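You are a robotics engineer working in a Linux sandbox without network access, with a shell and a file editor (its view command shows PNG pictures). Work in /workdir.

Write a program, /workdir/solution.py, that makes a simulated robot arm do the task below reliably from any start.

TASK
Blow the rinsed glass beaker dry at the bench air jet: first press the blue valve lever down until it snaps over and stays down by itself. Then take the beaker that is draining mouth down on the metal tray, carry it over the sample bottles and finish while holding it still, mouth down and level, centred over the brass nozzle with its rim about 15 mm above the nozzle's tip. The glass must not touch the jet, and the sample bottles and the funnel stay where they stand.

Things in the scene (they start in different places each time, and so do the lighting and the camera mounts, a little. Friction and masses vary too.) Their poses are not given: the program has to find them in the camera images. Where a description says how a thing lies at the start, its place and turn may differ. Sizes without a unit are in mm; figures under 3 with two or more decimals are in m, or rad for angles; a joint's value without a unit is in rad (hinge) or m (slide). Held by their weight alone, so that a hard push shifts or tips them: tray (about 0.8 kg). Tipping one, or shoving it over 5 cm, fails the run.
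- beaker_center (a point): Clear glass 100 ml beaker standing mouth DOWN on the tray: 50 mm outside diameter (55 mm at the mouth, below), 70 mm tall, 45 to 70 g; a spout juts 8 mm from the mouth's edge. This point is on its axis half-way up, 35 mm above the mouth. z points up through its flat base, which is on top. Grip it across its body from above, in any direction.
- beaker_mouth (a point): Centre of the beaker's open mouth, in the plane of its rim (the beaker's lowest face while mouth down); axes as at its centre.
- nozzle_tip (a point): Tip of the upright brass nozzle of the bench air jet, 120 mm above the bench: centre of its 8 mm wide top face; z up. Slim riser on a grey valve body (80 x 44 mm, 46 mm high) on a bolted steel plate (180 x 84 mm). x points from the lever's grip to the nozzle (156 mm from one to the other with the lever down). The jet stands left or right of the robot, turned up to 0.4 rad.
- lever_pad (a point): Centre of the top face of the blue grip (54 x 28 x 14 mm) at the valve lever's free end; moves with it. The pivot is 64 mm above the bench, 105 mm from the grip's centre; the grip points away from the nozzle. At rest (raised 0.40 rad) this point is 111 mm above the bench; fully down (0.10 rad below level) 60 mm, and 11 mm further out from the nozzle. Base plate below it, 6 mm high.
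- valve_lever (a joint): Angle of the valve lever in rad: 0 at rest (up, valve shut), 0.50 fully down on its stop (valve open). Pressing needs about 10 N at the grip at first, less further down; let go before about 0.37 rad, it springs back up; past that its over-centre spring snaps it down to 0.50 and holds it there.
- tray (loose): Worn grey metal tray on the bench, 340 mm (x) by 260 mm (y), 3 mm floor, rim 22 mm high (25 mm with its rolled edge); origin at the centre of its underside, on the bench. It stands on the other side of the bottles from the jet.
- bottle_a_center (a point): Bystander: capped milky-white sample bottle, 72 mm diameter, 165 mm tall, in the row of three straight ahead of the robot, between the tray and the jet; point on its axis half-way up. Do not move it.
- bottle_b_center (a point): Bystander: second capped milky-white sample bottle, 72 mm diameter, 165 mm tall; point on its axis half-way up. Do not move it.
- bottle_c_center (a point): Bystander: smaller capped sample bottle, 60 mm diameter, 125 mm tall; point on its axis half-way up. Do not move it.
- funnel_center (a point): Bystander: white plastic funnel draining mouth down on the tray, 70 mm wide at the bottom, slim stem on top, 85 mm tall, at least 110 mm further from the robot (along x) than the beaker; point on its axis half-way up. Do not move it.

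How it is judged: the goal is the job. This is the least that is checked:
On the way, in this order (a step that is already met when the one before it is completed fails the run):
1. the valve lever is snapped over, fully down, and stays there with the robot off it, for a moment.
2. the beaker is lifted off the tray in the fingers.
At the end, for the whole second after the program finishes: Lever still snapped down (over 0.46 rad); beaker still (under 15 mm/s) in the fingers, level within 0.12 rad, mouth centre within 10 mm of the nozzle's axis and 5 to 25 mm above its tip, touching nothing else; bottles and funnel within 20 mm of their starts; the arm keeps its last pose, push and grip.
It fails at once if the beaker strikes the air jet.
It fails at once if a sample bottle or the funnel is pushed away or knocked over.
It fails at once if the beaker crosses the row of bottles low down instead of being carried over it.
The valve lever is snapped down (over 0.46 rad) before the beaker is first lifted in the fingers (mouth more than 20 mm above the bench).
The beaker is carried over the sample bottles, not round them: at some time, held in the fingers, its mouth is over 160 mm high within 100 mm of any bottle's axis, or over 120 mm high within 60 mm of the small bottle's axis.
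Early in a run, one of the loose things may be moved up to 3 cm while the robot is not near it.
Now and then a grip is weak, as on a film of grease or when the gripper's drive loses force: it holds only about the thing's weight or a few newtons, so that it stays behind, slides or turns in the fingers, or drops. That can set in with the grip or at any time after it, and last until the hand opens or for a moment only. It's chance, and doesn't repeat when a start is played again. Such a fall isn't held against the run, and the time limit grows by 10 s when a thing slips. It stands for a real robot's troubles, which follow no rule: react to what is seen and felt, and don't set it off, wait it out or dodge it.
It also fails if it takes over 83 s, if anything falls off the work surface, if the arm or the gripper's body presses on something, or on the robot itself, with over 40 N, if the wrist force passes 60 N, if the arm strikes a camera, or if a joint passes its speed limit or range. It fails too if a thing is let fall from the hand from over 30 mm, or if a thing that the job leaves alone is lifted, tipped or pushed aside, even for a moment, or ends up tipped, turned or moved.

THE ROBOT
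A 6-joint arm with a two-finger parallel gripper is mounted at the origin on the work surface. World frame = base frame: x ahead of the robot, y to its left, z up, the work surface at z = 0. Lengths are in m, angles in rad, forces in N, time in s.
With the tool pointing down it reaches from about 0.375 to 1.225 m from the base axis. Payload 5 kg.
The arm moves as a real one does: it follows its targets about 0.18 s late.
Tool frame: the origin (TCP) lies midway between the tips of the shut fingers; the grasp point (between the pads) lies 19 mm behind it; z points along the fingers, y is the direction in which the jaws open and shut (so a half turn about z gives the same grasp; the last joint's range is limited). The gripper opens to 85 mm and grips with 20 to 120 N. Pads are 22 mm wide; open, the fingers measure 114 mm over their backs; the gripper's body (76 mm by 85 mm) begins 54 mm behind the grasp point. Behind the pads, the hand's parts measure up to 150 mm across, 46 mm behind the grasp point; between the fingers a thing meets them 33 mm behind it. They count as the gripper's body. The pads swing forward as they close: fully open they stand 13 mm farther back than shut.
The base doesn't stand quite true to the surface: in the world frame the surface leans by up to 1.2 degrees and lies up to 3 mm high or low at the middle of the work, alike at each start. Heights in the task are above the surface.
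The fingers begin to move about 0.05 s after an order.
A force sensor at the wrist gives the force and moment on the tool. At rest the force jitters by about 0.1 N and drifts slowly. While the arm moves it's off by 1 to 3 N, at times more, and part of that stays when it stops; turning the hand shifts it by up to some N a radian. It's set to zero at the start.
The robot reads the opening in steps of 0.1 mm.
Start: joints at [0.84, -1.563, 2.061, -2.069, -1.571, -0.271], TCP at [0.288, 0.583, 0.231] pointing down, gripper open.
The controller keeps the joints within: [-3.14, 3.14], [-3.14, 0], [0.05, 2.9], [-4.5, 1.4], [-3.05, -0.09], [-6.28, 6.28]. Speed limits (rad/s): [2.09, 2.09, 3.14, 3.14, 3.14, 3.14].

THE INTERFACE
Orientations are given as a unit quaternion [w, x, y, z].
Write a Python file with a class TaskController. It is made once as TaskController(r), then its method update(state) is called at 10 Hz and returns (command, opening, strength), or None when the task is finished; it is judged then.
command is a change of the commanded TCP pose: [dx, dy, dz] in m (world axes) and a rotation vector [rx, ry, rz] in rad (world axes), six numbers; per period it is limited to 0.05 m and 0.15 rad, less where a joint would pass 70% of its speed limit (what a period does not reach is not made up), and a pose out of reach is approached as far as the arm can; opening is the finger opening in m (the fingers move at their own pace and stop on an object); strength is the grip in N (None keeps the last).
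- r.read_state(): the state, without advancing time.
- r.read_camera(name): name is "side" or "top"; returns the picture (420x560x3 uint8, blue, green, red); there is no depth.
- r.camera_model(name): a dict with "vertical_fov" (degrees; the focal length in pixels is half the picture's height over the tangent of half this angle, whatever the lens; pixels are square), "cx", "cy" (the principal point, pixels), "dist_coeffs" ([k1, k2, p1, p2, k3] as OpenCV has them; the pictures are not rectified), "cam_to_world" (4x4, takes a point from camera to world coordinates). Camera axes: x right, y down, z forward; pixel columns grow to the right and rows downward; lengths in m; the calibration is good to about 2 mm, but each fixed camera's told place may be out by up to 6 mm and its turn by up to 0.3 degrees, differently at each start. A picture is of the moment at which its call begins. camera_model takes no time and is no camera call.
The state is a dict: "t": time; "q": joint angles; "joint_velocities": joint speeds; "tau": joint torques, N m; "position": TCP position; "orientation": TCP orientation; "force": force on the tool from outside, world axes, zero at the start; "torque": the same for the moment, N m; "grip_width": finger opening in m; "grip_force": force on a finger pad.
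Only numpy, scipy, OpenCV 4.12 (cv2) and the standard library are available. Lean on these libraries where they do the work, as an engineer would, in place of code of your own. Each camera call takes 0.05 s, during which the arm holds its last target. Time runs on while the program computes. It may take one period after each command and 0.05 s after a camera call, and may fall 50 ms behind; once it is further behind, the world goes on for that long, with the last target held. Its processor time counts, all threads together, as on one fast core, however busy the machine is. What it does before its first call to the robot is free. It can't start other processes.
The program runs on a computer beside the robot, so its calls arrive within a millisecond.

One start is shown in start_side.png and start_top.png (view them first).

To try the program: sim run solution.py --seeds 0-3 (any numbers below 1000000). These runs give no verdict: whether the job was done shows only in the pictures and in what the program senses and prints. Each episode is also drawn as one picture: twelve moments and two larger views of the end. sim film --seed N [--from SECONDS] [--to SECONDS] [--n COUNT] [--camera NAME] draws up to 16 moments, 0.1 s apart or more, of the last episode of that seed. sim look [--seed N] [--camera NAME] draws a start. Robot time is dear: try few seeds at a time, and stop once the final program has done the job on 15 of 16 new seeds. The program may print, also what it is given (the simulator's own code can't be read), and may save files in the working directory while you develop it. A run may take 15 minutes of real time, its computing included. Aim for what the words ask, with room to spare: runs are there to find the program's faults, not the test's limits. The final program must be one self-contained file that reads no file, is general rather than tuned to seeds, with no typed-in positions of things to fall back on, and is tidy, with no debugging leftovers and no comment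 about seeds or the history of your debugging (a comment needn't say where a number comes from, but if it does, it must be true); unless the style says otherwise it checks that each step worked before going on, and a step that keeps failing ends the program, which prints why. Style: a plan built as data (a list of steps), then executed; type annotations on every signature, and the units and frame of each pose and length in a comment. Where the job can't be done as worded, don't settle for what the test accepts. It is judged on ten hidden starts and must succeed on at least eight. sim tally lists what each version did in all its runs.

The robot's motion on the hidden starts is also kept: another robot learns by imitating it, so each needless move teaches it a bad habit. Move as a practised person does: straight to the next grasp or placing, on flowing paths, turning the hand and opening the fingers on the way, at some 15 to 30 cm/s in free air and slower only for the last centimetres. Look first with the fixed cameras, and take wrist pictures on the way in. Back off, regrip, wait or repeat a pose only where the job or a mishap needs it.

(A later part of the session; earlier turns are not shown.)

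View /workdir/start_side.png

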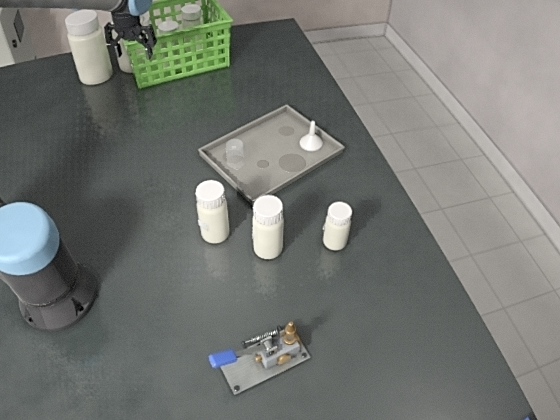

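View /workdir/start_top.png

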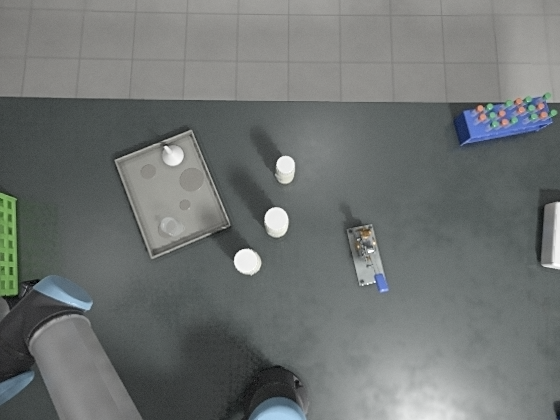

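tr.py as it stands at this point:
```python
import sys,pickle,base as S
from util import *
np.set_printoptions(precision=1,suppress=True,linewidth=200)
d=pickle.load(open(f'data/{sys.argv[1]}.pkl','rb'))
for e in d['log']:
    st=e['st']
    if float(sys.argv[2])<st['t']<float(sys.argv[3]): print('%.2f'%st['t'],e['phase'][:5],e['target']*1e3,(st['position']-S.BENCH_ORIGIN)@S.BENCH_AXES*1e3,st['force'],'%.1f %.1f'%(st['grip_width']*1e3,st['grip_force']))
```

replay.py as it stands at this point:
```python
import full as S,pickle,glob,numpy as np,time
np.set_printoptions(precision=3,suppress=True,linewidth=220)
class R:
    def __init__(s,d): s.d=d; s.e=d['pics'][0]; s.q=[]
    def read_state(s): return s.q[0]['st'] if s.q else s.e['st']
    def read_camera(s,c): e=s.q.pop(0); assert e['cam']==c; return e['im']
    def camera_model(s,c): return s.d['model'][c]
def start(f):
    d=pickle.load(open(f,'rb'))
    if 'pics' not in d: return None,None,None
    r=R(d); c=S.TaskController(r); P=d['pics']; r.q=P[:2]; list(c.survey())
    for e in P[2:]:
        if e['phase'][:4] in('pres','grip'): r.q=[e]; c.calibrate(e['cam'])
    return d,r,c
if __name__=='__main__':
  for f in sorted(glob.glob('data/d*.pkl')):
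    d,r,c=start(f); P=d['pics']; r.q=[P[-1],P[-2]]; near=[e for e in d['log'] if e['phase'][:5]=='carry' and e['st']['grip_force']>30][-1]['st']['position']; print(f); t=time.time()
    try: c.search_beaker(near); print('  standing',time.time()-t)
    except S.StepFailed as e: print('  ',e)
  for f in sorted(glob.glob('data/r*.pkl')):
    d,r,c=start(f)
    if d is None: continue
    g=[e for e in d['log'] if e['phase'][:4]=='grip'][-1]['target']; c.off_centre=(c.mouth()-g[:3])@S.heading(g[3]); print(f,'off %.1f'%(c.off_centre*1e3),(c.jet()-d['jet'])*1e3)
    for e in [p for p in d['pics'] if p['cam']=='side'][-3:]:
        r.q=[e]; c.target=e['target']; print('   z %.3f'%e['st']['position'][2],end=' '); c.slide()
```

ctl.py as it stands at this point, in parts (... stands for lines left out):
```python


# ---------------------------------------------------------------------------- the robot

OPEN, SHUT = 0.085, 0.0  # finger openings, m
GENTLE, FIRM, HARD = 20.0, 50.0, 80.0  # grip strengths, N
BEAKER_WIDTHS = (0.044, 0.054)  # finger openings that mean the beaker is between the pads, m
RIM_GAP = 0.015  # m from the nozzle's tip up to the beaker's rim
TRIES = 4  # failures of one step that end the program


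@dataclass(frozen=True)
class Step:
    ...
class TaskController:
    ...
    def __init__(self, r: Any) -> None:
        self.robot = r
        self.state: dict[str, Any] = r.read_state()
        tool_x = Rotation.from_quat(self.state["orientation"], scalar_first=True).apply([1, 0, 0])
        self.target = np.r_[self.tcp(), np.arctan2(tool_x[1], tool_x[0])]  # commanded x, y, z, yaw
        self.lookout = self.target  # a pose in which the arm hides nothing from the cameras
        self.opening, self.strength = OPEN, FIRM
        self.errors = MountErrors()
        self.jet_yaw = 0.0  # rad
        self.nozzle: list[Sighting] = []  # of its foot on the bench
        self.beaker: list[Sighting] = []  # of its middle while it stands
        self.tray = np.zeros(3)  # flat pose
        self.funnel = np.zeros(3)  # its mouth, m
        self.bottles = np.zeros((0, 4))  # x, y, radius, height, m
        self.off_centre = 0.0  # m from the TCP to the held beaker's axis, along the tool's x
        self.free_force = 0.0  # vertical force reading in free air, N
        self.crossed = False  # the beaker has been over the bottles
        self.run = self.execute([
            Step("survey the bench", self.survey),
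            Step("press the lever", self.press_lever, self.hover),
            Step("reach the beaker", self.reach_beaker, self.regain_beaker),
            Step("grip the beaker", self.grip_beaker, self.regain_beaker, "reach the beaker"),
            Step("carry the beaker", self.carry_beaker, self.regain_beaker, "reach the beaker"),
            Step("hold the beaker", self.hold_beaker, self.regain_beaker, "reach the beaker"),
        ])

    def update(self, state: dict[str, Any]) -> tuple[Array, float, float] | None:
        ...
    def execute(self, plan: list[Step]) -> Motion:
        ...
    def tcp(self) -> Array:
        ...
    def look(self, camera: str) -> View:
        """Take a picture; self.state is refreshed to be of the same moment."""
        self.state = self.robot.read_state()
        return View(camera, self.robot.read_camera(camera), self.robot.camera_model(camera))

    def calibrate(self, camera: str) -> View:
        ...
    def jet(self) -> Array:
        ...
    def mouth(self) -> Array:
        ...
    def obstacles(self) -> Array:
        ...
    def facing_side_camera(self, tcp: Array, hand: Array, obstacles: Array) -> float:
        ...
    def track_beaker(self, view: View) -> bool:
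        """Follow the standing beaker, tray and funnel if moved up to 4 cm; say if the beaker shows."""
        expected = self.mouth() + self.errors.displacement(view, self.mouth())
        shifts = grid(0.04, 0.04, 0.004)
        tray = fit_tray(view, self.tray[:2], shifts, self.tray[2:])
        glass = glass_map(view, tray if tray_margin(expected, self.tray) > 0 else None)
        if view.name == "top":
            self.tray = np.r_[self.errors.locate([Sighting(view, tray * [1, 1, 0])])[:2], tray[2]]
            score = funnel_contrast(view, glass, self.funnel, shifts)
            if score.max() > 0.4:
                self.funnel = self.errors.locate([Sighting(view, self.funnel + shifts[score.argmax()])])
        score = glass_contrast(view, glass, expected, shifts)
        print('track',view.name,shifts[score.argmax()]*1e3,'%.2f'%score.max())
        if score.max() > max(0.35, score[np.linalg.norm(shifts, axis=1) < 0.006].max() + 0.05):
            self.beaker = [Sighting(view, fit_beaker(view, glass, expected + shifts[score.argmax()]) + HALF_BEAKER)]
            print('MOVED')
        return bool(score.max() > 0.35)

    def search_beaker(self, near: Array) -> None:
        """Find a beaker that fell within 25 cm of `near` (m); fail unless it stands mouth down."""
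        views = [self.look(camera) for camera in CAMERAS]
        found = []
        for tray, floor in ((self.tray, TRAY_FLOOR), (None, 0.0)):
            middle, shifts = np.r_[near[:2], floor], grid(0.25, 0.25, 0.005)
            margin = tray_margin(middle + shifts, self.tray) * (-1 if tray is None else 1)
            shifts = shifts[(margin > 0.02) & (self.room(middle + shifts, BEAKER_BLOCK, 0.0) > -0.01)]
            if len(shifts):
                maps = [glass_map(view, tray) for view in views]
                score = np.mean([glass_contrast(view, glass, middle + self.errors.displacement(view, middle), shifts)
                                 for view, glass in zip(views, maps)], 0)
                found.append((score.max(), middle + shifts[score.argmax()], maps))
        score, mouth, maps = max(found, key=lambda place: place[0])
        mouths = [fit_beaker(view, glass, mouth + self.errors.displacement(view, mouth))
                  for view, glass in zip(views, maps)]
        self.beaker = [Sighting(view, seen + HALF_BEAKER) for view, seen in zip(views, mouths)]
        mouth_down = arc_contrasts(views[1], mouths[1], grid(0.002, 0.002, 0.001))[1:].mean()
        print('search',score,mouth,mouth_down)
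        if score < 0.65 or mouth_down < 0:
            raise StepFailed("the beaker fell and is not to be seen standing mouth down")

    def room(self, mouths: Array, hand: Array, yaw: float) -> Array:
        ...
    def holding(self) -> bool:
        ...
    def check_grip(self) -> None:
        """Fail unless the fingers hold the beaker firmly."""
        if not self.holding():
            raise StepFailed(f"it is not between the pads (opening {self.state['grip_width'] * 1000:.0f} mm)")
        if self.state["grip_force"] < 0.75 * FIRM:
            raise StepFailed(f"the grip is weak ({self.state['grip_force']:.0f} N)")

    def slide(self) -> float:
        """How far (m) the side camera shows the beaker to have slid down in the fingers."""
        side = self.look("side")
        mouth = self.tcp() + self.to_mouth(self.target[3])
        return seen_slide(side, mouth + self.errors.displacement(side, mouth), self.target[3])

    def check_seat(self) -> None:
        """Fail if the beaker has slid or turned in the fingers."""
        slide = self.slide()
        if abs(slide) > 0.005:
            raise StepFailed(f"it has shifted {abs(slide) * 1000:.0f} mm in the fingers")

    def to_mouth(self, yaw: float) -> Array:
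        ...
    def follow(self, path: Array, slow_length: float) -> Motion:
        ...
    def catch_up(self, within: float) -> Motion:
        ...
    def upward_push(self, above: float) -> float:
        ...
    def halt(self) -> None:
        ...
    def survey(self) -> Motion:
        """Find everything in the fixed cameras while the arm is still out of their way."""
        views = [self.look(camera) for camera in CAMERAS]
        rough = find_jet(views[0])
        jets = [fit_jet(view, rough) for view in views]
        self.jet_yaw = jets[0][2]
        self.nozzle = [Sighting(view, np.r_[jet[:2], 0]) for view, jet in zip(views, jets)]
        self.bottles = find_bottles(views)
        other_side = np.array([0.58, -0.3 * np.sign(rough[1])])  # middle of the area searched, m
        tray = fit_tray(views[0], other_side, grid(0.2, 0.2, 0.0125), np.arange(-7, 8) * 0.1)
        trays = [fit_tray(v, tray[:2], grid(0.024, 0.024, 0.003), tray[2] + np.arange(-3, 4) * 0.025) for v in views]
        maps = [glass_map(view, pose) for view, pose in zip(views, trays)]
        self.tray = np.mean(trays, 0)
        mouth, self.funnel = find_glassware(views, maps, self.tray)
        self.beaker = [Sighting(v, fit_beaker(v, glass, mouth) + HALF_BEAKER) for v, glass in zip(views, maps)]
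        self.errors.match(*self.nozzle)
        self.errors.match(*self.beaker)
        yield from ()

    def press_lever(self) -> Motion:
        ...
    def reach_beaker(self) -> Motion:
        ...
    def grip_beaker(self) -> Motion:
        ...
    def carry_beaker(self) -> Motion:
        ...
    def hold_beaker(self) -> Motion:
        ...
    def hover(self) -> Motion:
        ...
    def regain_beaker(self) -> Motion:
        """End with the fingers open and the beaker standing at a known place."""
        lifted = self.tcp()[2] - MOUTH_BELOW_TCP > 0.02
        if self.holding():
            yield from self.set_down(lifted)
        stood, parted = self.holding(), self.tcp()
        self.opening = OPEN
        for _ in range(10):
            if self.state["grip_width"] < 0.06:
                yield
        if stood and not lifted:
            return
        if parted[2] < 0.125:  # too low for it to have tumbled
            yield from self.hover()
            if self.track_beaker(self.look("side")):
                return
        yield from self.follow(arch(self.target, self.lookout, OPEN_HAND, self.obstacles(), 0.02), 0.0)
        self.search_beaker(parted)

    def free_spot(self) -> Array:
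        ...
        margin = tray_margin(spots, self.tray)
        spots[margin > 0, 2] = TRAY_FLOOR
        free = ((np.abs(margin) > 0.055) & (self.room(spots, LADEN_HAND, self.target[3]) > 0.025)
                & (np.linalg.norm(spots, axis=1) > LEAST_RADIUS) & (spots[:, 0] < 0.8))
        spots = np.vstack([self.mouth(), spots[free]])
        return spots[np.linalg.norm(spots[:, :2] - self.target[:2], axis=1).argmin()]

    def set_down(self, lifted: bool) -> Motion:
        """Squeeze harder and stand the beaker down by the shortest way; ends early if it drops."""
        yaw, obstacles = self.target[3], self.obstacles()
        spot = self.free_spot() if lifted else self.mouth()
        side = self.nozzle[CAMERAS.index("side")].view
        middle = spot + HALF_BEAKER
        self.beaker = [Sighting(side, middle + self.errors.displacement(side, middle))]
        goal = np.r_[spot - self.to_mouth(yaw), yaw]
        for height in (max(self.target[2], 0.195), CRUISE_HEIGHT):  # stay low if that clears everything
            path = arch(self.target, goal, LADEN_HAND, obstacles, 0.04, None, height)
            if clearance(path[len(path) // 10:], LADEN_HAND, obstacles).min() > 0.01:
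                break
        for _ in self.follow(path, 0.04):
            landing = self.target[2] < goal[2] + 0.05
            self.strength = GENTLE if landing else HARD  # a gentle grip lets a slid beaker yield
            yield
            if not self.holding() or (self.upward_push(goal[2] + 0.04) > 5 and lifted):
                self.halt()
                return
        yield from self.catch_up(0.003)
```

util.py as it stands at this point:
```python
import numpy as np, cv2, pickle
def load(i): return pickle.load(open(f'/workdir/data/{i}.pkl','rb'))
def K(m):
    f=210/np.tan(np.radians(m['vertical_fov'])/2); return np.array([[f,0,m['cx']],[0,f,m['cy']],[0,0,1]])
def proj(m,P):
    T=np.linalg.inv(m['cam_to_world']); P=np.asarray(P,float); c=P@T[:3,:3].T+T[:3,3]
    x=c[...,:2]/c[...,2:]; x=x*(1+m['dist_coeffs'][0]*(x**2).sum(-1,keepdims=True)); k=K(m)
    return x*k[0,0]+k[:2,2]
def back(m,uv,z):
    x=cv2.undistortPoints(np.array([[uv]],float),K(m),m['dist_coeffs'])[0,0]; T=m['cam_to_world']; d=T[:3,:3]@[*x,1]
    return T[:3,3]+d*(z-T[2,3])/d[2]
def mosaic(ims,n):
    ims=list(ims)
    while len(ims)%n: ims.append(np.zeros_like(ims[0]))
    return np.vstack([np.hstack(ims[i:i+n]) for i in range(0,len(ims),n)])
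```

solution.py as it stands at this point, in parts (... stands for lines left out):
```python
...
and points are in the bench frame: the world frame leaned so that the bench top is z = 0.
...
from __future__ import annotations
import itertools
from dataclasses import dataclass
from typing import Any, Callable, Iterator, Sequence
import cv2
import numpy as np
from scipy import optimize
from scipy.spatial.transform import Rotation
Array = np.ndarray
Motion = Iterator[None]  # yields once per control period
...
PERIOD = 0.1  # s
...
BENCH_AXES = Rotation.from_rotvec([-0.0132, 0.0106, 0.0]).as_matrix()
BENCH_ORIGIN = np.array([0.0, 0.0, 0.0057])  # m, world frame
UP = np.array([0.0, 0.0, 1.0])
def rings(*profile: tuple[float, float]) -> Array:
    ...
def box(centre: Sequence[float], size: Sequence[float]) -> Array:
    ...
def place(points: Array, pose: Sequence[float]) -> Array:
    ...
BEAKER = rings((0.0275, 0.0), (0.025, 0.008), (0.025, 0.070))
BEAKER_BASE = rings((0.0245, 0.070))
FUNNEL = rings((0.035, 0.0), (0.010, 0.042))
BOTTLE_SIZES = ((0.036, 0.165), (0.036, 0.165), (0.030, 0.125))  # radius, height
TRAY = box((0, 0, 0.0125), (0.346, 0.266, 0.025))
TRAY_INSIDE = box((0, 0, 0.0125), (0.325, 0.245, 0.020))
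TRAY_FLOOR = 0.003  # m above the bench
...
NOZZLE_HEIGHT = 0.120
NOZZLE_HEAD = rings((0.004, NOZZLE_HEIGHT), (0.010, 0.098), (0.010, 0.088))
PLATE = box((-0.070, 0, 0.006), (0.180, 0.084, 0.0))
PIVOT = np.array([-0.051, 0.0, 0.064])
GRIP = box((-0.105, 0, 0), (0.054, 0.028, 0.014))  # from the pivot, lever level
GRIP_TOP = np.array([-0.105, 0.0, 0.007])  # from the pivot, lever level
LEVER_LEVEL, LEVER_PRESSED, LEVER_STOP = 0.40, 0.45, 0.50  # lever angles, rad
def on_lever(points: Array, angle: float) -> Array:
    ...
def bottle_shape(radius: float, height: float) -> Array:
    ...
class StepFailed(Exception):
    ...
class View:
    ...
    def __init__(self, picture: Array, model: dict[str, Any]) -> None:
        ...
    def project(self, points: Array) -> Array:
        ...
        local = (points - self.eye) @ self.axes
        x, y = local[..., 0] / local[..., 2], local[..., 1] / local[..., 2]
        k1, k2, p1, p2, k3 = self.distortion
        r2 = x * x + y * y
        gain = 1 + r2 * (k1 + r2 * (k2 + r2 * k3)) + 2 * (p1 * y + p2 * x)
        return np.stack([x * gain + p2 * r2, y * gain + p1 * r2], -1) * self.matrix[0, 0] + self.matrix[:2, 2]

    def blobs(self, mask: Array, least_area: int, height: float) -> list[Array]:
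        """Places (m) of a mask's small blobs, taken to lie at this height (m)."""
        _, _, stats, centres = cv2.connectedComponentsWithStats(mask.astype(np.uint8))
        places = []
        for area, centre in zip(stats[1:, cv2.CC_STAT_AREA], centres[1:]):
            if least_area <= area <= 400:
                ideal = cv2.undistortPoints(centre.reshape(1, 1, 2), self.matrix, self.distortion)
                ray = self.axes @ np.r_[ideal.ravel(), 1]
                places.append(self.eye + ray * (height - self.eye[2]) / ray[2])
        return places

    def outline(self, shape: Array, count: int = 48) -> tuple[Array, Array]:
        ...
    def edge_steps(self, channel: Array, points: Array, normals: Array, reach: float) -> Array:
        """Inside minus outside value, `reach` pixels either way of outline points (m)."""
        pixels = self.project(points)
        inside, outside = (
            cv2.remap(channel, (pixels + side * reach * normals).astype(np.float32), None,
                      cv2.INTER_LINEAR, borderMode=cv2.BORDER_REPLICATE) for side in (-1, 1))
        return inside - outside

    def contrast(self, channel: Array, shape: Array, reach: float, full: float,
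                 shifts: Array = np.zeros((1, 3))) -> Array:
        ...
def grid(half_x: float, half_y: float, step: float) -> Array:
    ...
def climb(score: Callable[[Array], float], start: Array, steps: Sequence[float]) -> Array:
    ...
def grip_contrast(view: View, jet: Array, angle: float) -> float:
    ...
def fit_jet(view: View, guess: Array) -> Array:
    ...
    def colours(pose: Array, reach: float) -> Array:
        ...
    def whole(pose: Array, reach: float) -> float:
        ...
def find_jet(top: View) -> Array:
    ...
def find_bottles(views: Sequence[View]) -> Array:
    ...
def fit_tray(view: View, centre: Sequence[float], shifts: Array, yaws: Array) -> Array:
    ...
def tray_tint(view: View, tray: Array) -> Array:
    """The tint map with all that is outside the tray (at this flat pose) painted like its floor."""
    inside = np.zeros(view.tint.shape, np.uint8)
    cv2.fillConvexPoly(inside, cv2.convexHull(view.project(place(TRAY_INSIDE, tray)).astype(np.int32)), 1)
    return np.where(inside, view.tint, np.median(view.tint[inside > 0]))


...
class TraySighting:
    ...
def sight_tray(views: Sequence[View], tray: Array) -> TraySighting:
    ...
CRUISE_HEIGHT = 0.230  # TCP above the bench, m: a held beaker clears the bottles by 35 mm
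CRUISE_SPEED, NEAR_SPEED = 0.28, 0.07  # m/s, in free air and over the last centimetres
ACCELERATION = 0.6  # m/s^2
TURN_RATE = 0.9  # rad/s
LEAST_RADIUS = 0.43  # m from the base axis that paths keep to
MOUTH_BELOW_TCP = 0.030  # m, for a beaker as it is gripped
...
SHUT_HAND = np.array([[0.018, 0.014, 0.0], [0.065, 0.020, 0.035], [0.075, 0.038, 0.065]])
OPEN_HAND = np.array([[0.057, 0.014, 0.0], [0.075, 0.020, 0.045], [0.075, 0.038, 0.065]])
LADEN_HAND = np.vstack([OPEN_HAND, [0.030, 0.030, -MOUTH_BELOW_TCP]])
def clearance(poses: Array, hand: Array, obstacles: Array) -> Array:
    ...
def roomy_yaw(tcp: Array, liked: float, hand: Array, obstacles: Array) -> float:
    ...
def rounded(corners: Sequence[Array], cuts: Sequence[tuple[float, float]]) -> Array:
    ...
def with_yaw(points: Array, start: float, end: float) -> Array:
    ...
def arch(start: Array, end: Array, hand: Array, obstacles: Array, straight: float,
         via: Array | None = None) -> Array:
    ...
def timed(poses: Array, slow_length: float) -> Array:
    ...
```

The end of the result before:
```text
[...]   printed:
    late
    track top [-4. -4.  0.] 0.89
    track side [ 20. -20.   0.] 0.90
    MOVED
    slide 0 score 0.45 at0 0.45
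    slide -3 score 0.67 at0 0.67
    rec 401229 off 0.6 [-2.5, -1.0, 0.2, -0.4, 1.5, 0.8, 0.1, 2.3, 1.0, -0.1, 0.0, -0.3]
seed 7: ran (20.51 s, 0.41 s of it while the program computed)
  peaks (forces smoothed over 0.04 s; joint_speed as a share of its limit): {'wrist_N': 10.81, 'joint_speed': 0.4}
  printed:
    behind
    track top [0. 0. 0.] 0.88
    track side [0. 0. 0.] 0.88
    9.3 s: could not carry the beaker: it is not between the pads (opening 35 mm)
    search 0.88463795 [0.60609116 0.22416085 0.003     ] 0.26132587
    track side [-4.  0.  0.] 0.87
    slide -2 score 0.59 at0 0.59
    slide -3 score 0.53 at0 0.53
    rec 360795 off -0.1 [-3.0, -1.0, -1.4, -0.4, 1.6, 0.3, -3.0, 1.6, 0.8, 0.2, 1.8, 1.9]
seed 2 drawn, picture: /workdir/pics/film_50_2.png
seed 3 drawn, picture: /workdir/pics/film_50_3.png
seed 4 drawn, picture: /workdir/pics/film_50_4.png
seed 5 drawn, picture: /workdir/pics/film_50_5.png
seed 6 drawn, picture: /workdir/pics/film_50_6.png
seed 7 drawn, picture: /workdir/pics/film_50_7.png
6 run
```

```bash
cd /workdir; python3 tr.py i365287 9.2 14.5 | cut -c1-110
```

View /workdir/pics/film_50_4.png

```text
9.29 carry [ 605.2   29.9  229.9 1254.7] [601.6 -44.7 229.9] [ 1.6 -0.1 -0.2] 49.6 51.7
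9.39 carry [ 606.8   57.1  229.2 1269.8] [603.2 -17.5 230. ] [ 0.8  0.3 -0.2] 49.6 51.7
9.49 carry [ 608.4   84.3  227.9 1282.3] [604.8   9.6 229.9] [ 0.8  0.  -0.3] 49.6 51.7
9.59 recov [ 611.1   85.2  227.9 1282.3] [606.4  36.7 229.5] [-0.3 -0.5  0.8] 50.7 8.0
9.69 recov [ 618.9   88.   227.9 1282.3] [607.9  61.8 228.8] [0.6 1.2 0.1] 50.7 7.5
9.79 recov [ 631.9   92.7  227.9 1282.3] [610.1  76.3 228.2] [ 0.3 -0.2 -0.1] 50.7 7.5
9.89 recov [ 650.2   99.2  227.9 1282.3] [615.3  83.6 228. ] [-1.3 -0.8  0.1] 50.7 7.5
9.99 recov [ 673.3  107.4  227.9 1282.3] [624.9  89.  228. ] [-0.9 -0.7  0.3] 50.7 7.5
10.09 recov [ 693.9  114.7  226.6 1282.3] [639.5  94.8 228.2] [-1.3 -0.9 -1.1] 50.7 7.5
10.19 recov [ 710.4  120.6  218.7 1282.3] [658.4 101.6 228.3] [ 0.1  0.6 -0. ] 50.7 7.5
10.29 recov [ 724.2  125.5  203.2 1282.3] [678.5 108.7 227.3] [ 0.3 -0.3  0.2] 50.7 7.5
10.39 recov [ 735.1  129.4  179.7 1282.3] [696.9 115.3 222.5] [ 0.8  0.3 -0.4] 50.7 7.5
10.49 recov [ 741.8  131.8  153.8 1282.3] [712.8 121.  211.6] [ 0.  -0.6  0.2] 50.7 7.5
10.59 recov [ 745.6  133.2  127.2 1282.3] [725.9 125.7 194. ] [ 0.3 -0.5 -0.7] 50.7 7.5
10.69 recov [ 747.5  133.8  103.9 1282.3] [735.4 129.1 171.4] [ 0.4 -1.1  0.1] 50.7 7.5
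10.79 recov [ 748.1  134.    86.1 1282.3] [741.7 131.4 146.5] [ 1.2 -0.8 -1.2] 50.7 7.5
10.89 recov [ 748.3  134.1   73.7 1282.3] [745.3 132.8 122.3] [-0.1 -0.  -0.8] 50.7 7.5
10.99 recov [ 748.3  134.1   66.3 1282.3] [747.1 133.5 101.5] [ 1.   1.1 -1.6] 50.2 25.1
11.09 recov [ 748.3  134.1   59.6 1282.3] [747.8 133.9  85.6] [ 0.7 -0.1 -0.7] 50.2 25.1
11.19 recov [ 748.3  134.1   52.8 1282.3] [748.1 134.   74.1] [ 0.4 -0.8 -1.1] 50.2 25.1
11.29 recov [ 748.3  134.1   46.1 1282.3] [748.2 134.1  65.5] [ 0.3 -0.1 -0.8] 50.2 25.1
11.39 recov [ 748.3  134.1   39.4 1282.3] [748.3 134.1  58.2] [-0.1  0.2 -0.9] 50.2 25.1
11.49 recov [ 748.3  134.1   32.9 1282.3] [748.3 134.1  51.2] [ 1.2 -0.  -1. ] 50.2 25.1
11.59 recov [ 748.3  134.1   30.  1282.3] [748.4 134.1  44.4] [ 0.3 -0.1 -0.5] 50.2 25.1
11.69 recov [ 748.3  134.1   30.  1282.3] [748.3 134.1  38. ] [ 0.5 -0.1 -0.8] 50.2 25.1
11.79 recov [ 748.3  134.1   30.  1282.3] [748.2 134.1  33.4] [ 0.8 -0.3 -0.6] 50.2 25.1
11.89 recov [ 748.3  134.1   30.  1282.3] [748.2 134.1  31.2] [ 0.3 -0.4 -0.2] 50.2 25.1
11.99 recov [ 748.3  134.1   30.  1282.3] [748.3 134.1  30.5] [ 0.6 -0.3  0.3] 56.2 0.0
12.09 recov [ 748.3  134.1   32.9 1282.3] [748.3 134.2  30.2] [ 0.7 -0.1  0.2] 70.3 0.0
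12.19 recov [ 748.3  134.1   41.4 1282.3] [748.3 134.1  30.3] [ 0.5 -0.  -0.1] 83.5 0.0
12.29 recov [ 748.3  134.1   55.6 1282.3] [748.2 134.1  32. ] [ 0.5 -0.2 -1.2] 84.9 0.0
12.39 recov [ 748.3  134.1   75.4 1282.3] [748.1 134.2  37.4] [ 0.3 -0.5 -0.3] 84.9 0.0
12.49 recov [ 748.3  134.1   99.6 1282.3] [748.2 134.1  47.8] [ 0.1 -1.2 -1.3] 84.9 0.0
12.59 recov [ 748.3  134.1  119.4 1282.3] [748.3 134.1  63.4] [ 0.8  0.8 -1.1] 84.9 0.0
12.69 recov [ 748.3  134.1  133.6 1282.3] [748.6 134.1  83.3] [1.3 0.5 0. ] 84.9 0.0
12.79 recov [ 748.3  134.1  142.1 1282.3] [748.8 134.1 103.6] [ 1.2 -0.2  0.8] 84.9 0.0
12.89 recov [ 748.3  134.1  145.  1282.3] [748.9 134.1 120.7] [ 0.9 -0.1  0.8] 84.9 0.0
12.99 reach [ 748.3  134.2  142.1 1282.4] [748.8 134.1 133.1] [ 1.2 -0.3  0.8] 84.9 0.0
13.19 reach [ 748.4  134.2  133.5 1283.8] [748.6 134.1 143.2] [ 0.3 -0.   0.6] 84.9 0.0
13.29 reach [ 748.4  134.3  119.2 1288.2] [748.6 134.2 142.4] [0.7 0.6 0.6] 84.9 0.0
13.39 reach [ 748.4  134.3   99.2 1296.6] [748.7 134.2 137.4] [0.2 0.7 0.9] 84.9 0.0
13.49 reach [ 748.4  134.3   78.2 1305.7] [748.8 134.2 127. ] [ 0.3 -0.3  1.2] 84.9 0.0
13.59 reach [ 748.4  134.3   62.9 1311.1] [748.8 134.3 111.4] [-0.   0.3  0.2] 84.9 0.0
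13.69 reach [ 748.4  134.3   53.3 1313.3] [748.8 134.3  92.9] [0.3 0.8 0.2] 84.9 0.0
13.79 reach [ 748.4  134.3   46.4 1314.2] [748.7 134.3  76. ] [ 0.2 -1.2 -0.8] 84.9 0.0
13.89 reach [ 748.4  134.3   39.6 1314.3] [748.5 134.3  62.8] [ 1.   0.  -0.7] 84.9 0.0
13.99 reach [ 748.4  134.3   32.9 1314.3] [748.4 134.2  53.1] [0.7 0.  0.2] 84.9 0.0
14.09 reach [ 748.4  134.3   30.  1314.3] [748.4 134.3  45.3] [ 1.5  0.5 -0.2] 84.9 0.0
14.19 reach [ 748.4  134.3   30.  1314.3] [748.4 134.3  38.4] [ 0.8 -0.1 -0.1] 84.9 0.0
14.29 grip  [ 748.4  134.3   30.  1314.3] [748.3 134.3  33.6] [ 0.2 -0.6 -1. ] 84.9 0.0
14.39 grip  [ 748.4  134.3   30.  1314.3] [748.3 134.3  31.3] [ 0.3 -0.1 -0.1] 79.4 0.0
```

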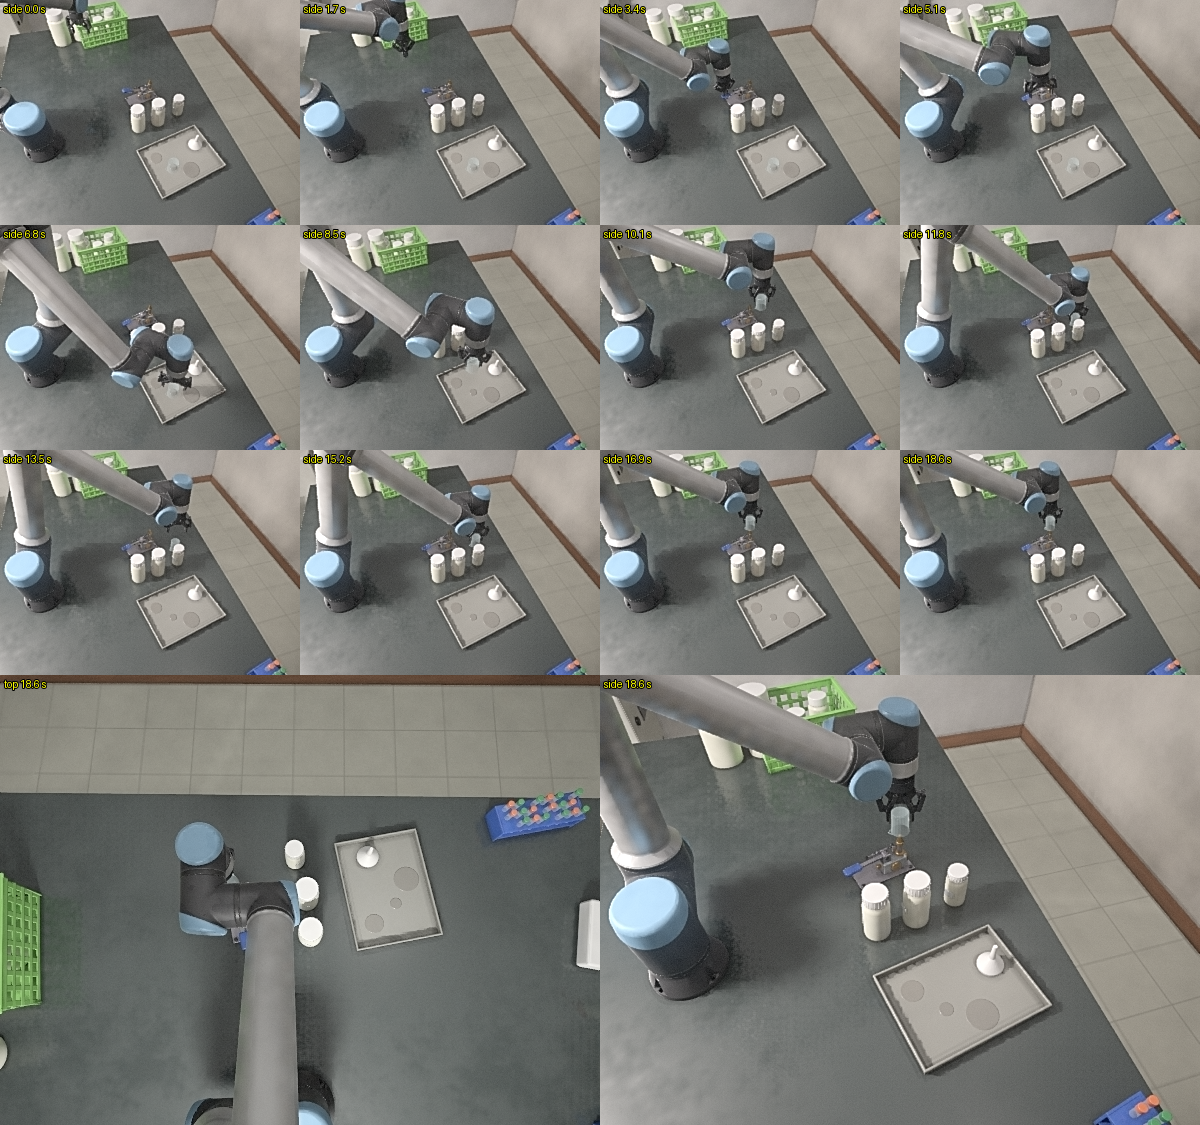

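```bash
cd /workdir; python3 - <<'E'
def rep(a,b):
    global s
    assert s.count(a)==1,a
    s=s.replace(a,b)
s=open('base.py').read()
a=s.index('def seen_slide'); b=s.index('def wrist_cap')
s=s[:a]+'''def seen_slide(side: View, mouth: Array, yaw: float) -> float | None:
    """How far (m) the held beaker shows below where its `mouth` (m) should; None if it is too faint."""
    shifts = grid(0.024, 0.003, 0.001)
    slides = shifts[:, 0] + 0.012
    score = arc_contrasts(side, mouth, shifts[:, 1:2] * heading(yaw + np.pi / 2) - slides[:, None] * UP).mean(0)
    print('slide %.0f score %.2f at0 %.2f'%(slides[score.argmax()]*1e3,score.max(),score[np.abs(slides) < 0.0035].max()))
    if score.max() < 0.42:
        return None
    return float(slides[score.argmax()]) if score.max() > score[np.abs(slides) < 0.0035].max() + 0.1 else 0.0


'''+s[b:]
open('base.py','w').write(s)
s=open('ctl.py').read()
rep('GENTLE, FIRM, HARD = 20.0, 50.0, 80.0','GENTLE, FIRM = 20.0, 50.0')
rep("TRIES = 4","LONGEST_SLIDE = 0.035  # m that the beaker can slide down and still be between the pads\nCREEP_SPEED = 0.012  # m/s when feeling for the surface: the arm is stiff\nTRIES = 4")
rep("def slide(self) -> float:","def slide(self) -> float | None:")
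rep("        if abs(slide) > 0.005:","        if slide is not None and abs(slide) > 0.005:")
rep('''        lifted = self.tcp()[2] - MOUTH_BELOW_TCP > 0.02
        if self.holding():
            yield from self.set_down(lifted)
''','''        lifted = self.tcp()[2] - MOUTH_BELOW_TCP - self.mouth()[2] > 0.005
        if lifted and self.holding():
            yield from self.set_down()
        self.halt()
''')
s=s[:s.index('    def set_down')]+'''    def set_down(self) -> Motion:
        """Stand the beaker down by the shortest way; ends early if it drops out of the fingers."""
        yaw, obstacles, spot = self.target[3], self.obstacles(), self.free_spot()
        side, middle = self.nozzle[CAMERAS.index("side")].view, spot + HALF_BEAKER
        self.beaker = [Sighting(side, middle + self.errors.displacement(side, middle))]
        goal = np.r_[spot - self.to_mouth(yaw), yaw]
        above = np.r_[goal[:2], min(goal[2] + LONGEST_SLIDE, self.target[2]), yaw]
        for height in (max(self.target[2], 0.195), CRUISE_HEIGHT):  # stay low if that clears everything
            path = arch(self.target, above, LADEN_HAND, obstacles, 0.02, None, height)
            if clearance(path[len(path) // 10:], LADEN_HAND, obstacles).min() > 0.01:
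                break
        for _ in self.follow(path, 0.0):
            yield
            if not self.holding():
                return
        self.strength = GENTLE  # so that the beaker yields when it meets the surface
        slide = self.slide()
        creep_from = above[2] if slide is None else goal[2] + max(slide, 0.0) + 0.007
        yield
        self.free_force = self.state["force"][2]
        while self.holding() and self.tcp()[2] > goal[2] + 0.002 and self.upward_push(np.inf) < 3.5:
            step = np.clip(self.target[2] - creep_from, CREEP_SPEED * PERIOD, NEAR_SPEED * PERIOD)
            self.target = np.r_[goal[:2], max(self.target[2] - step, goal[2]), yaw]
            yield
'''
open('ctl.py','w').write(s)
E
sed -i "s/^MODES=.*/MODES={375680:('weak',5),388721:('low',.012),365287:('low',.022),374034:('weak',1),401229:('weak',27)}/" inj.py
cat base.py ctl.py rec.py inj.py > dev.py; sim run dev.py --seeds 2-6
```

```text
seed 2: ran (20.97 s, 0.28 s of it while the program computed)
  peaks (forces smoothed over 0.04 s; joint_speed as a share of its limit): {'wrist_N': 11.3, 'joint_speed': 0.31}
  printed:
    weak
    track top [-4.  0.  0.] 0.85
    track side [0. 0. 0.] 0.91
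    9.5 s: could not carry the beaker: injected at [0.58051802 0.25981486 0.08767559]
    slide -1 score 0.41 at0 0.41
    track side [0. 0. 0.] 0.94
    track side [0. 0. 0.] 0.94
    slide -3 score 0.66 at0 0.66
    slide -5 score 0.48 at0 0.46
    rec 375680 off -0.0 [2.7, 0.7, 1.3, 0.2, -1.4, -0.7, 1.8, 2.1, 0.6, 0.8, -1.2, 0.3]
seed 3: ran (21.47 s, 0.22 s of it while the program computed)
  peaks (forces smoothed over 0.04 s; joint_speed as a share of its limit): {'wrist_N': 17.37, 'joint_speed': 0.31}
  printed:
    low
    track top [0. 0. 0.] 0.91
    track side [0. 0. 0.] 0.96
    slide 9 score 0.53 at0 0.32
    12.3 s: could not carry the beaker: it has shifted 9 mm in the fingers
    slide 11 score 0.57 at0 0.31
    track side [0. 4. 0.] 0.96
    track side [0. 4. 0.] 0.96
    slide -3 score 0.51 at0 0.51
    slide -4 score 0.53 at0 0.53
    rec 388721 off -0.1 [-0.7, -1.8, 1.3, -0.9, 0.1, 0.0, 0.3, 1.4, -2.0, -2.3, -0.3, 0.2]
seed 4: ran (25.54 s, 0.24 s of it while the program computed)
  peaks (forces smoothed over 0.04 s; joint_speed as a share of its limit): {'wrist_N': 10.98, 'joint_speed': 0.39}
  printed:
    low
    track top [0. 0. 0.] 0.81
    track side [0. 0. 0.] 0.87
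    slide 23 score 0.65 at0 0.07
    10.6 s: could not carry the beaker: it has shifted 23 mm in the fingers
    slide 23 score 0.53 at0 0.07
    track side [-4. -4.  0.] 0.96
    track side [-4. -4.  0.] 0.95
    16.7 s: could not carry the beaker: the grip is weak (21 N)
    slide 1 score 0.60 at0 0.60
    track side [-4. -4.  0.] 0.95
    track side [-4. -4.  0.] 0.96
    slide 2 score 0.61 at0 0.61
    slide 2 score 0.61 at0 0.61
    rec 365287 off 0.2 [-2.7, -0.3, -4.5, 0.1, 2.1, -3.3, -2.6, -1.5, -0.2, -0.1, 1.4, 1.9]
seed 5: ran (13.59 s, 0.24 s of it while the program computed)
  peaks (forces smoothed over 0.04 s; joint_speed as a share of its limit): {'wrist_N': 11.1, 'joint_speed': 0.29}
  printed:
    weak
    track top [-4.  0.  0.] 0.61
    track side [0. 0. 0.] 0.72
    7.9 s: could not carry the beaker: injected at [ 0.54193806 -0.31527376  0.03499371]
    slide 4 score 0.58 at0 0.56
    slide 3 score 0.62 at0 0.62
    rec 374034 off 0.3 [-1.7, 0.4, -2.4, 1.0, 1.1, -1.6, -1.7, -0.6, 1.7, 1.1, 0.8, 1.6]
seed 6: stopped at 17.34 s: the arm or the gripper's body pressed on something with over 40 N (gripper body on bottle_b_c3) (17.34 s, 0.28 s of it while the program computed)
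  peaks (forces smoothed over 0.04 s; joint_speed as a share of its limit): {'wrist_N': 40.02, 'joint_speed': 0.32}
  printed:
    weak
    track top [-4. -4.  0.] 0.89
    track side [0. 0. 0.] 0.90
    slide 1 score 0.47 at0 0.47
    11.8 s: could not carry the beaker: injected at [ 0.55152163 -0.13365511  0.17353311]
    slide -5 score 0.76 at0 0.75
    track side [24. 40.  0.] 0.74
    MOVED
    track side [16. 40.  0.] 0.79
    MOVED
    17.3 s: could not reach the beaker: the fingers landed on something
seed 2 drawn, picture: /workdir/pics/film_55_2.png
seed 3 drawn, picture: /workdir/pics/film_55_3.png
seed 4 drawn, picture: /workdir/pics/film_55_4.png
seed 5 drawn, picture: /workdir/pics/film_55_5.png
seed 6 drawn, picture: /workdir/pics/film_55_6.png
5 run
```

View /workdir/pics/film_55_6.png

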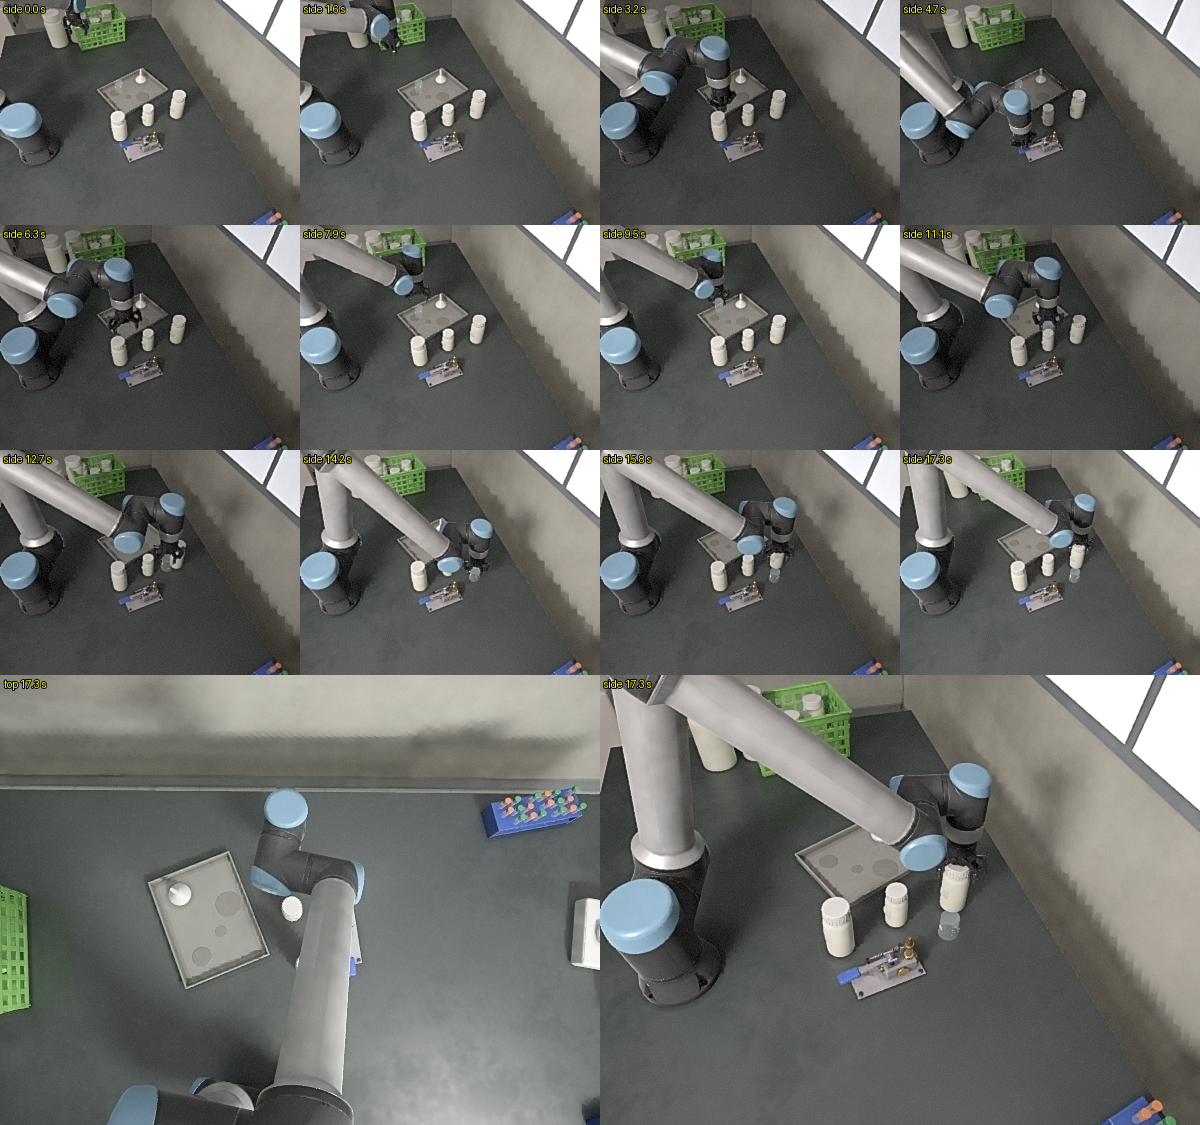

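```bash
cd /workdir; python3 - <<'E'
def rep(a,b):
    global s
    assert s.count(a)==1,a
    s=s.replace(a,b)
s=open('base.py').read()
rep("        return inside - outside\n","        return np.nan_to_num(inside - outside, copy=False)\n")
rep('''"""Inside minus outside value, `reach` pixels either way of outline points (m)."""''','''"""Inside minus outside value, `reach` pixels either way of outline points (m); 0 where blanked."""''')
rep('''    def blobs(''','''    def covers(self, shape: Array) -> Array:
        """Mask of the pixels that a convex shape (m) covers."""
        mask = np.zeros(self.light.shape, np.uint8)
        return cv2.fillConvexPoly(mask, cv2.convexHull(self.project(shape).round().astype(np.int32)), 1) > 0

    def blank(self, bottles: Array) -> None:
        """Blank out bottles (rows of x, y, radius, height in m), which could pass for glass."""
        for x, y, radius, height in bottles:
            mask = self.covers(bottle_shape(radius + 0.005, height + 0.003) + [x, y, 0])
            self.light[mask] = self.tint[mask] = np.nan

    def blobs(''')
rep('''    inside = np.zeros(view.tint.shape, np.uint8)
    cv2.fillConvexPoly(inside, cv2.convexHull(view.project(place(TRAY_INSIDE, tray)).astype(np.int32)), 1)
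    return np.where(inside, view.tint, np.median(view.tint[inside > 0]))
''','''    inside = view.covers(place(TRAY_INSIDE, tray))
    return np.where(inside, view.tint, np.nanmedian(view.tint[inside]))
''')
rep('''    return float(slides[score.argmax()]) if score.max() > score[np.abs(slides) < 0.0035].max() + 0.1 else 0.0''','''    in_place = score[(slides > -0.0055) & (slides < 0.0035)].max()  # the picture cannot tell these from 0
    return float(slides[score.argmax()]) if score.max() > in_place + 0.1 else 0.0''')
open('base.py','w').write(s)
s=open('ctl.py').read()
rep('''        return View(camera, self.robot.read_camera(camera), self.robot.camera_model(camera))
''','''        view = View(camera, self.robot.read_camera(camera), self.robot.camera_model(camera))
        view.blank(self.bottles)
        return view
''')
rep('''        views = [self.look(camera) for camera in CAMERAS]
        rough = find_jet''','''        self.bottles = np.zeros((0, 4))
        views = [self.look(camera) for camera in CAMERAS]
        rough = find_jet''')
rep('''        self.bottles = find_bottles(views)
''','''        self.bottles = find_bottles(views)
        for view in views:
            view.blank(self.bottles)
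''')
rep('''        score = glass_contrast(view, glass, expected, shifts)
''','''        shifts = grid(self.doubt, self.doubt, 0.004)
        score = glass_contrast(view, glass, expected, shifts)
''')
rep("if score.max() > max(0.35, score[np","if score.max() > max(0.4, score[np")
rep("return bool(score.max() > 0.35)","return bool(score.max() > 0.4)")
rep("if moved up to 4 cm; say if the beaker shows","if they have moved; say if the beaker shows")
rep("        self.tray = np.zeros(3)","        self.doubt = 0.04  # m that the beaker may have moved since it was last sighted\n        self.tray = np.zeros(3)")
rep('''        if stood and not lifted:
            return
        if parted[2] < 0.125:  # too low for it to have tumbled
            yield from self.hover()
            if self.track_beaker(self.look("side")):
                return
        yield from self.follow(arch(self.target, self.lookout, OPEN_HAND, self.obstacles(), 0.02), 0.0)
        self.search_beaker(parted)
''','''        if stood and lifted:
            yield from self.hover()  # it may have settled askew, so it is looked at on the way back down
        elif not stood:
            yield from self.find_beaker_again(parted)
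        self.doubt = 0.012

    def find_beaker_again(self, parted: Array) -> Motion:
        """Look for the beaker that left the fingers when the TCP was at `parted` (m)."""
        if parted[2] < 0.125:  # too low for it to have tumbled
            yield from self.hover()
            self.doubt = 0.028
            if self.track_beaker(self.look("side")):
                return
        yield from self.follow(arch(self.target, self.lookout, OPEN_HAND, self.obstacles(), 0.02), 0.0)
        self.search_beaker(parted)
''')
open('ctl.py','w').write(s)
E
cat base.py ctl.py > full.py; python3 replay.py | grep -v '^data' | head -12
cat > t7.py <<'E'
import full as S,numpy as np,pickle
from replay import R
np.set_printoptions(precision=1,suppress=True,linewidth=220)
for i in range(24):
    d=pickle.load(open(f'data/{i}.pkl','rb')); o=[]
    for k in range(3):
        d['pics']=[dict(cam=c,im=d['img'][c][k],st=d['state']) for c in S.CAMERAS]; r=R(d); c=S.TaskController(r); r.q=d['pics'][:]; list(c.survey()); o.append(np.r_[c.jet()[:2],c.mouth()[:2],c.funnel[:2]])
    ob=c.obstacles(); g=c.mouth()+.03*S.UP; y=c.facing_side_camera(g,S.OPEN_HAND,ob); p=S.place(S.on_lever(S.GRIP_TOP,.45),c.jet()); y2=S.roomy_yaw(p,c.jet()[2]+np.pi/2,S.SHUT_HAND,ob)
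    e=np.r_[c.jet()[:2],.165]; y3=c.facing_side_camera(e,S.LADEN_HAND,c.bottles)
    P=S.arch(np.r_[g,y],np.r_[e,y3],S.LADEN_HAND,ob,.015,S.over_bottles(g[:2],e[:2],c.bottles)); hi=P[P[:,2]>.21]
    print(i,o[0]*1e3,np.ptp(o,axis=0)*1e3,'res',np.diff([c.errors.locate([s]) for s in c.beaker],axis=0)[0,:2]*1e3,'yaws %.2f %.2f %.2f'%(y2,y,y3),'gaps',np.r_[S.clearance(np.r_[p,y2][None],S.SHUT_HAND,ob),S.clearance(np.r_[g,y][None],S.OPEN_HAND,ob),S.clearance(P,S.LADEN_HAND,c.bottles).min(),np.linalg.norm(hi[:,None,:2]-c.bottles[:,:2],axis=2).min()]*1e3)
E
python3 t7.py
```

```text
search 0.8469697 [ 0.6   -0.221  0.003] 0.18604824
  standing 0.22142529487609863
search 0.4705634 [0.598 0.198 0.   ] -0.39091933
   the beaker fell and is not to be seen standing mouth down
search 0.8143312 [ 0.734 -0.061  0.   ] -0.20520103
   the beaker fell and is not to be seen standing mouth down
search 0.5440914 [0.522 0.241 0.003] 0.076166034
   the beaker fell and is not to be seen standing mouth down
search 0.6877873 [0.434 0.073 0.   ] -0.011889052
   the beaker fell and is not to be seen standing mouth down
search 0.5184301 [ 0.473 -0.311  0.003] -0.04546031
   the beaker fell and is not to be seen standing mouth down
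0 [ 679.1 -135.8  451.8  152.1  677.8  149.2] [0.1 0.1 0.7 0.4 0.8 3. ] res [-1.4  0. ] yaws 1.66 1.44 1.03 gaps [66.2 82.5 26.4  7. ]
1 [ 487.1  302.5  550.6 -266.5  729.5 -161.8] [0.4 0.1 1.  0.4 3.  2.8] res [-0.1 -0.9] yaws 1.83 1.11 1.42 gaps [ 66.2 105.3  34.9  33.4]
2 [ 598.7 -242.7  583.6  266.2  737.5  309.4] [0.  0.1 0.4 0.1 0.  0. ] res [-0.8 -0.7] yaws 1.32 1.32 1.04 gaps [66.2 53.7 30.8 13.1]
3 [ 672.7 -230.4  396.1  241.8  564.7  286.6] [0.1 0.1 0.  0.2 4.5 0.3] res [ 1.1 -1.8] yaws 1.55 1.49 0.91 gaps [66.2 62.2 34.3 39. ]
4 [ 610.7  208.6  581.6 -294.   739.1 -200.1] [0.5 0.5 0.1 0.8 1.2 4.4] res [ 1.5 -2.2] yaws 1.80 1.08 1.30 gaps [66.2 88.8 32.2  2. ]
5 [ 662.5  257.   539.6 -315.   652.3 -323.1] [0.3 0.1 1.1 0.4 1.9 2.7] res [ 1.2 -2.3] yaws 1.49 0.71 1.23 gaps [66.2 38.4 31.  40.4]
6 [ 549.8 -132.3  459.2  301.4  609.6  365. ] [0.1 0.2 0.  0.8 0.  0. ] res [ 0.9 -1.1] yaws 1.72 1.46 1.22 gaps [50.  57.  55.  44.5]
7 [ 534.3 -199.3  600.6  225.1  697.6  174.8] [0.1 0.3 0.2 0.4 0.  0. ] res [ 0.1 -0.1] yaws 1.18 1.98 1.18 gaps [66.2 36.5 31.3 22.3]
8 [ 624.1 -189.7  477.6  285.1  642.2  334.1] [0.2 0.2 0.4 0.3 2.2 4.1] res [-0.5 -1.1] yaws 1.52 1.45 1.09 gaps [66.2 59.9 29.4  3.5]
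9 [ 533.6 -120.   579.2  295.5  746.3  178.3] [0.2 0.3 0.  0.6 1.4 1.4] res [-2.4  0.7] yaws 1.86 1.35 1.27 gaps [59.3 83.4 19.7  7.2]
10 [ 561.2  238.9  519.8 -284.3  600.2 -361.9] [0.3 0.1 0.3 0.2 5.3 3.8] res [ 0.8 -0.1] yaws 1.72 1.71 1.36 gaps [66.2 37.4 33.  15.6]
11 [ 502.8  342.7  519.4 -396.7  632.5 -388. ] [0.2 0.2 0.4 0.1 0.3 4.5] res [ 1.5 -0.5] yaws 1.23 0.80 1.43 gaps [66.2 38.1 35.  40.9]
12 [ 615.8 -275.2  503.4  253.5  568.1  183.2] [0.2 0.1 0.6 0.8 2.  1.4] res [-2.8 -0.1] yaws 1.70 1.91 0.95 gaps [66.2 37.1 32.6  2.1]
13 [ 575.2  181.   503.7 -395.4  663.2 -388.1] [0.1 0.4 0.6 0.7 4.5 1.5] res [-0.3  0.3] yaws 1.66 1.05 1.30 gaps [66.2 53.  23.3 24.5]
14 [ 550.7 -319.5  540.4  270.6  645.   336.8] [0.4 0.  1.2 0.1 0.  0. ] res [ 0.2 -1. ] yaws 1.79 1.36 1.06 gaps [66.2 43.4 35.  37.8]
15 [ 527.7 -315.8  382.   243.9  618.5  269.3] [0.2 0.3 0.  0.2 0.  0. ] res [-0.5 -0.5] yaws 1.75 1.52 1.10 gaps [ 66.2 125.   32.6  14.6]
16 [ 570.6  167.6  534.7 -107.6  740.9  -91. ] [0.1 0.3 0.1 0.3 2.6 3. ] res [ 1.1 -0.2] yaws 1.87 1.29 1.34 gaps [37.4 37.5 34.6 38.2]
17 [ 603.1 -327.7  472.6  322.2  579.   379.3] [0.1 0.3 0.6 0.3 1.  2.6] res [-1.  -0.2] yaws 1.52 1.35 0.96 gaps [66.2 35.  35.   2.4]
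18 [ 642.7 -315.8  613.   214.5  751.2  284. ] [0.2 0.2 0.  0.9 1.5 0. ] res [-0.2  2.2] yaws 1.68 1.27 0.88 gaps [66.2 58.  33.6 44.3]
19 [ 578.8 -169.   552.1  241.4  731.8  316.7] [0.2 0.2 0.6 0.6 1.1 4.6] res [0.4 0.2] yaws 1.80 1.35 1.15 gaps [66.2 78.4 24.2  7.2]
20 [ 531.2 -226.3  497.2  281.1  698.   288.2] [0.1 0.3 1.  0.1 0.  0. ] res [-0.3 -1.9] yaws 1.26 1.40 1.18 gaps [66.2 86.5 35.  38.6]
21 [ 510.7 -219.8  655.9  279.4  683.1  173.7] [0.2 0.2 0.6 0.7 0.9 1.5] res [-1.3 -1.5] yaws 1.52 1.25 1.21 gaps [66.2 42.4 33.6 50. ]
22 [ 514.  -323.6  581.6  365.8  735.5  287.3] [0.1 0.4 0.1 0.4 1.  1.5] res [-1.4 -0.6] yaws 1.85 1.35 1.14 gaps [66.2 60.8 35.  34.8]
23 [ 503.4 -269.8  555.   254.5  737.3  230.4] [0.  0.2 0.3 0.6 1.9 1.3] res [-2.  -0.4] yaws 1.33 1.34 1.19 gaps [66.2 74.4 30.3  8.2]
```

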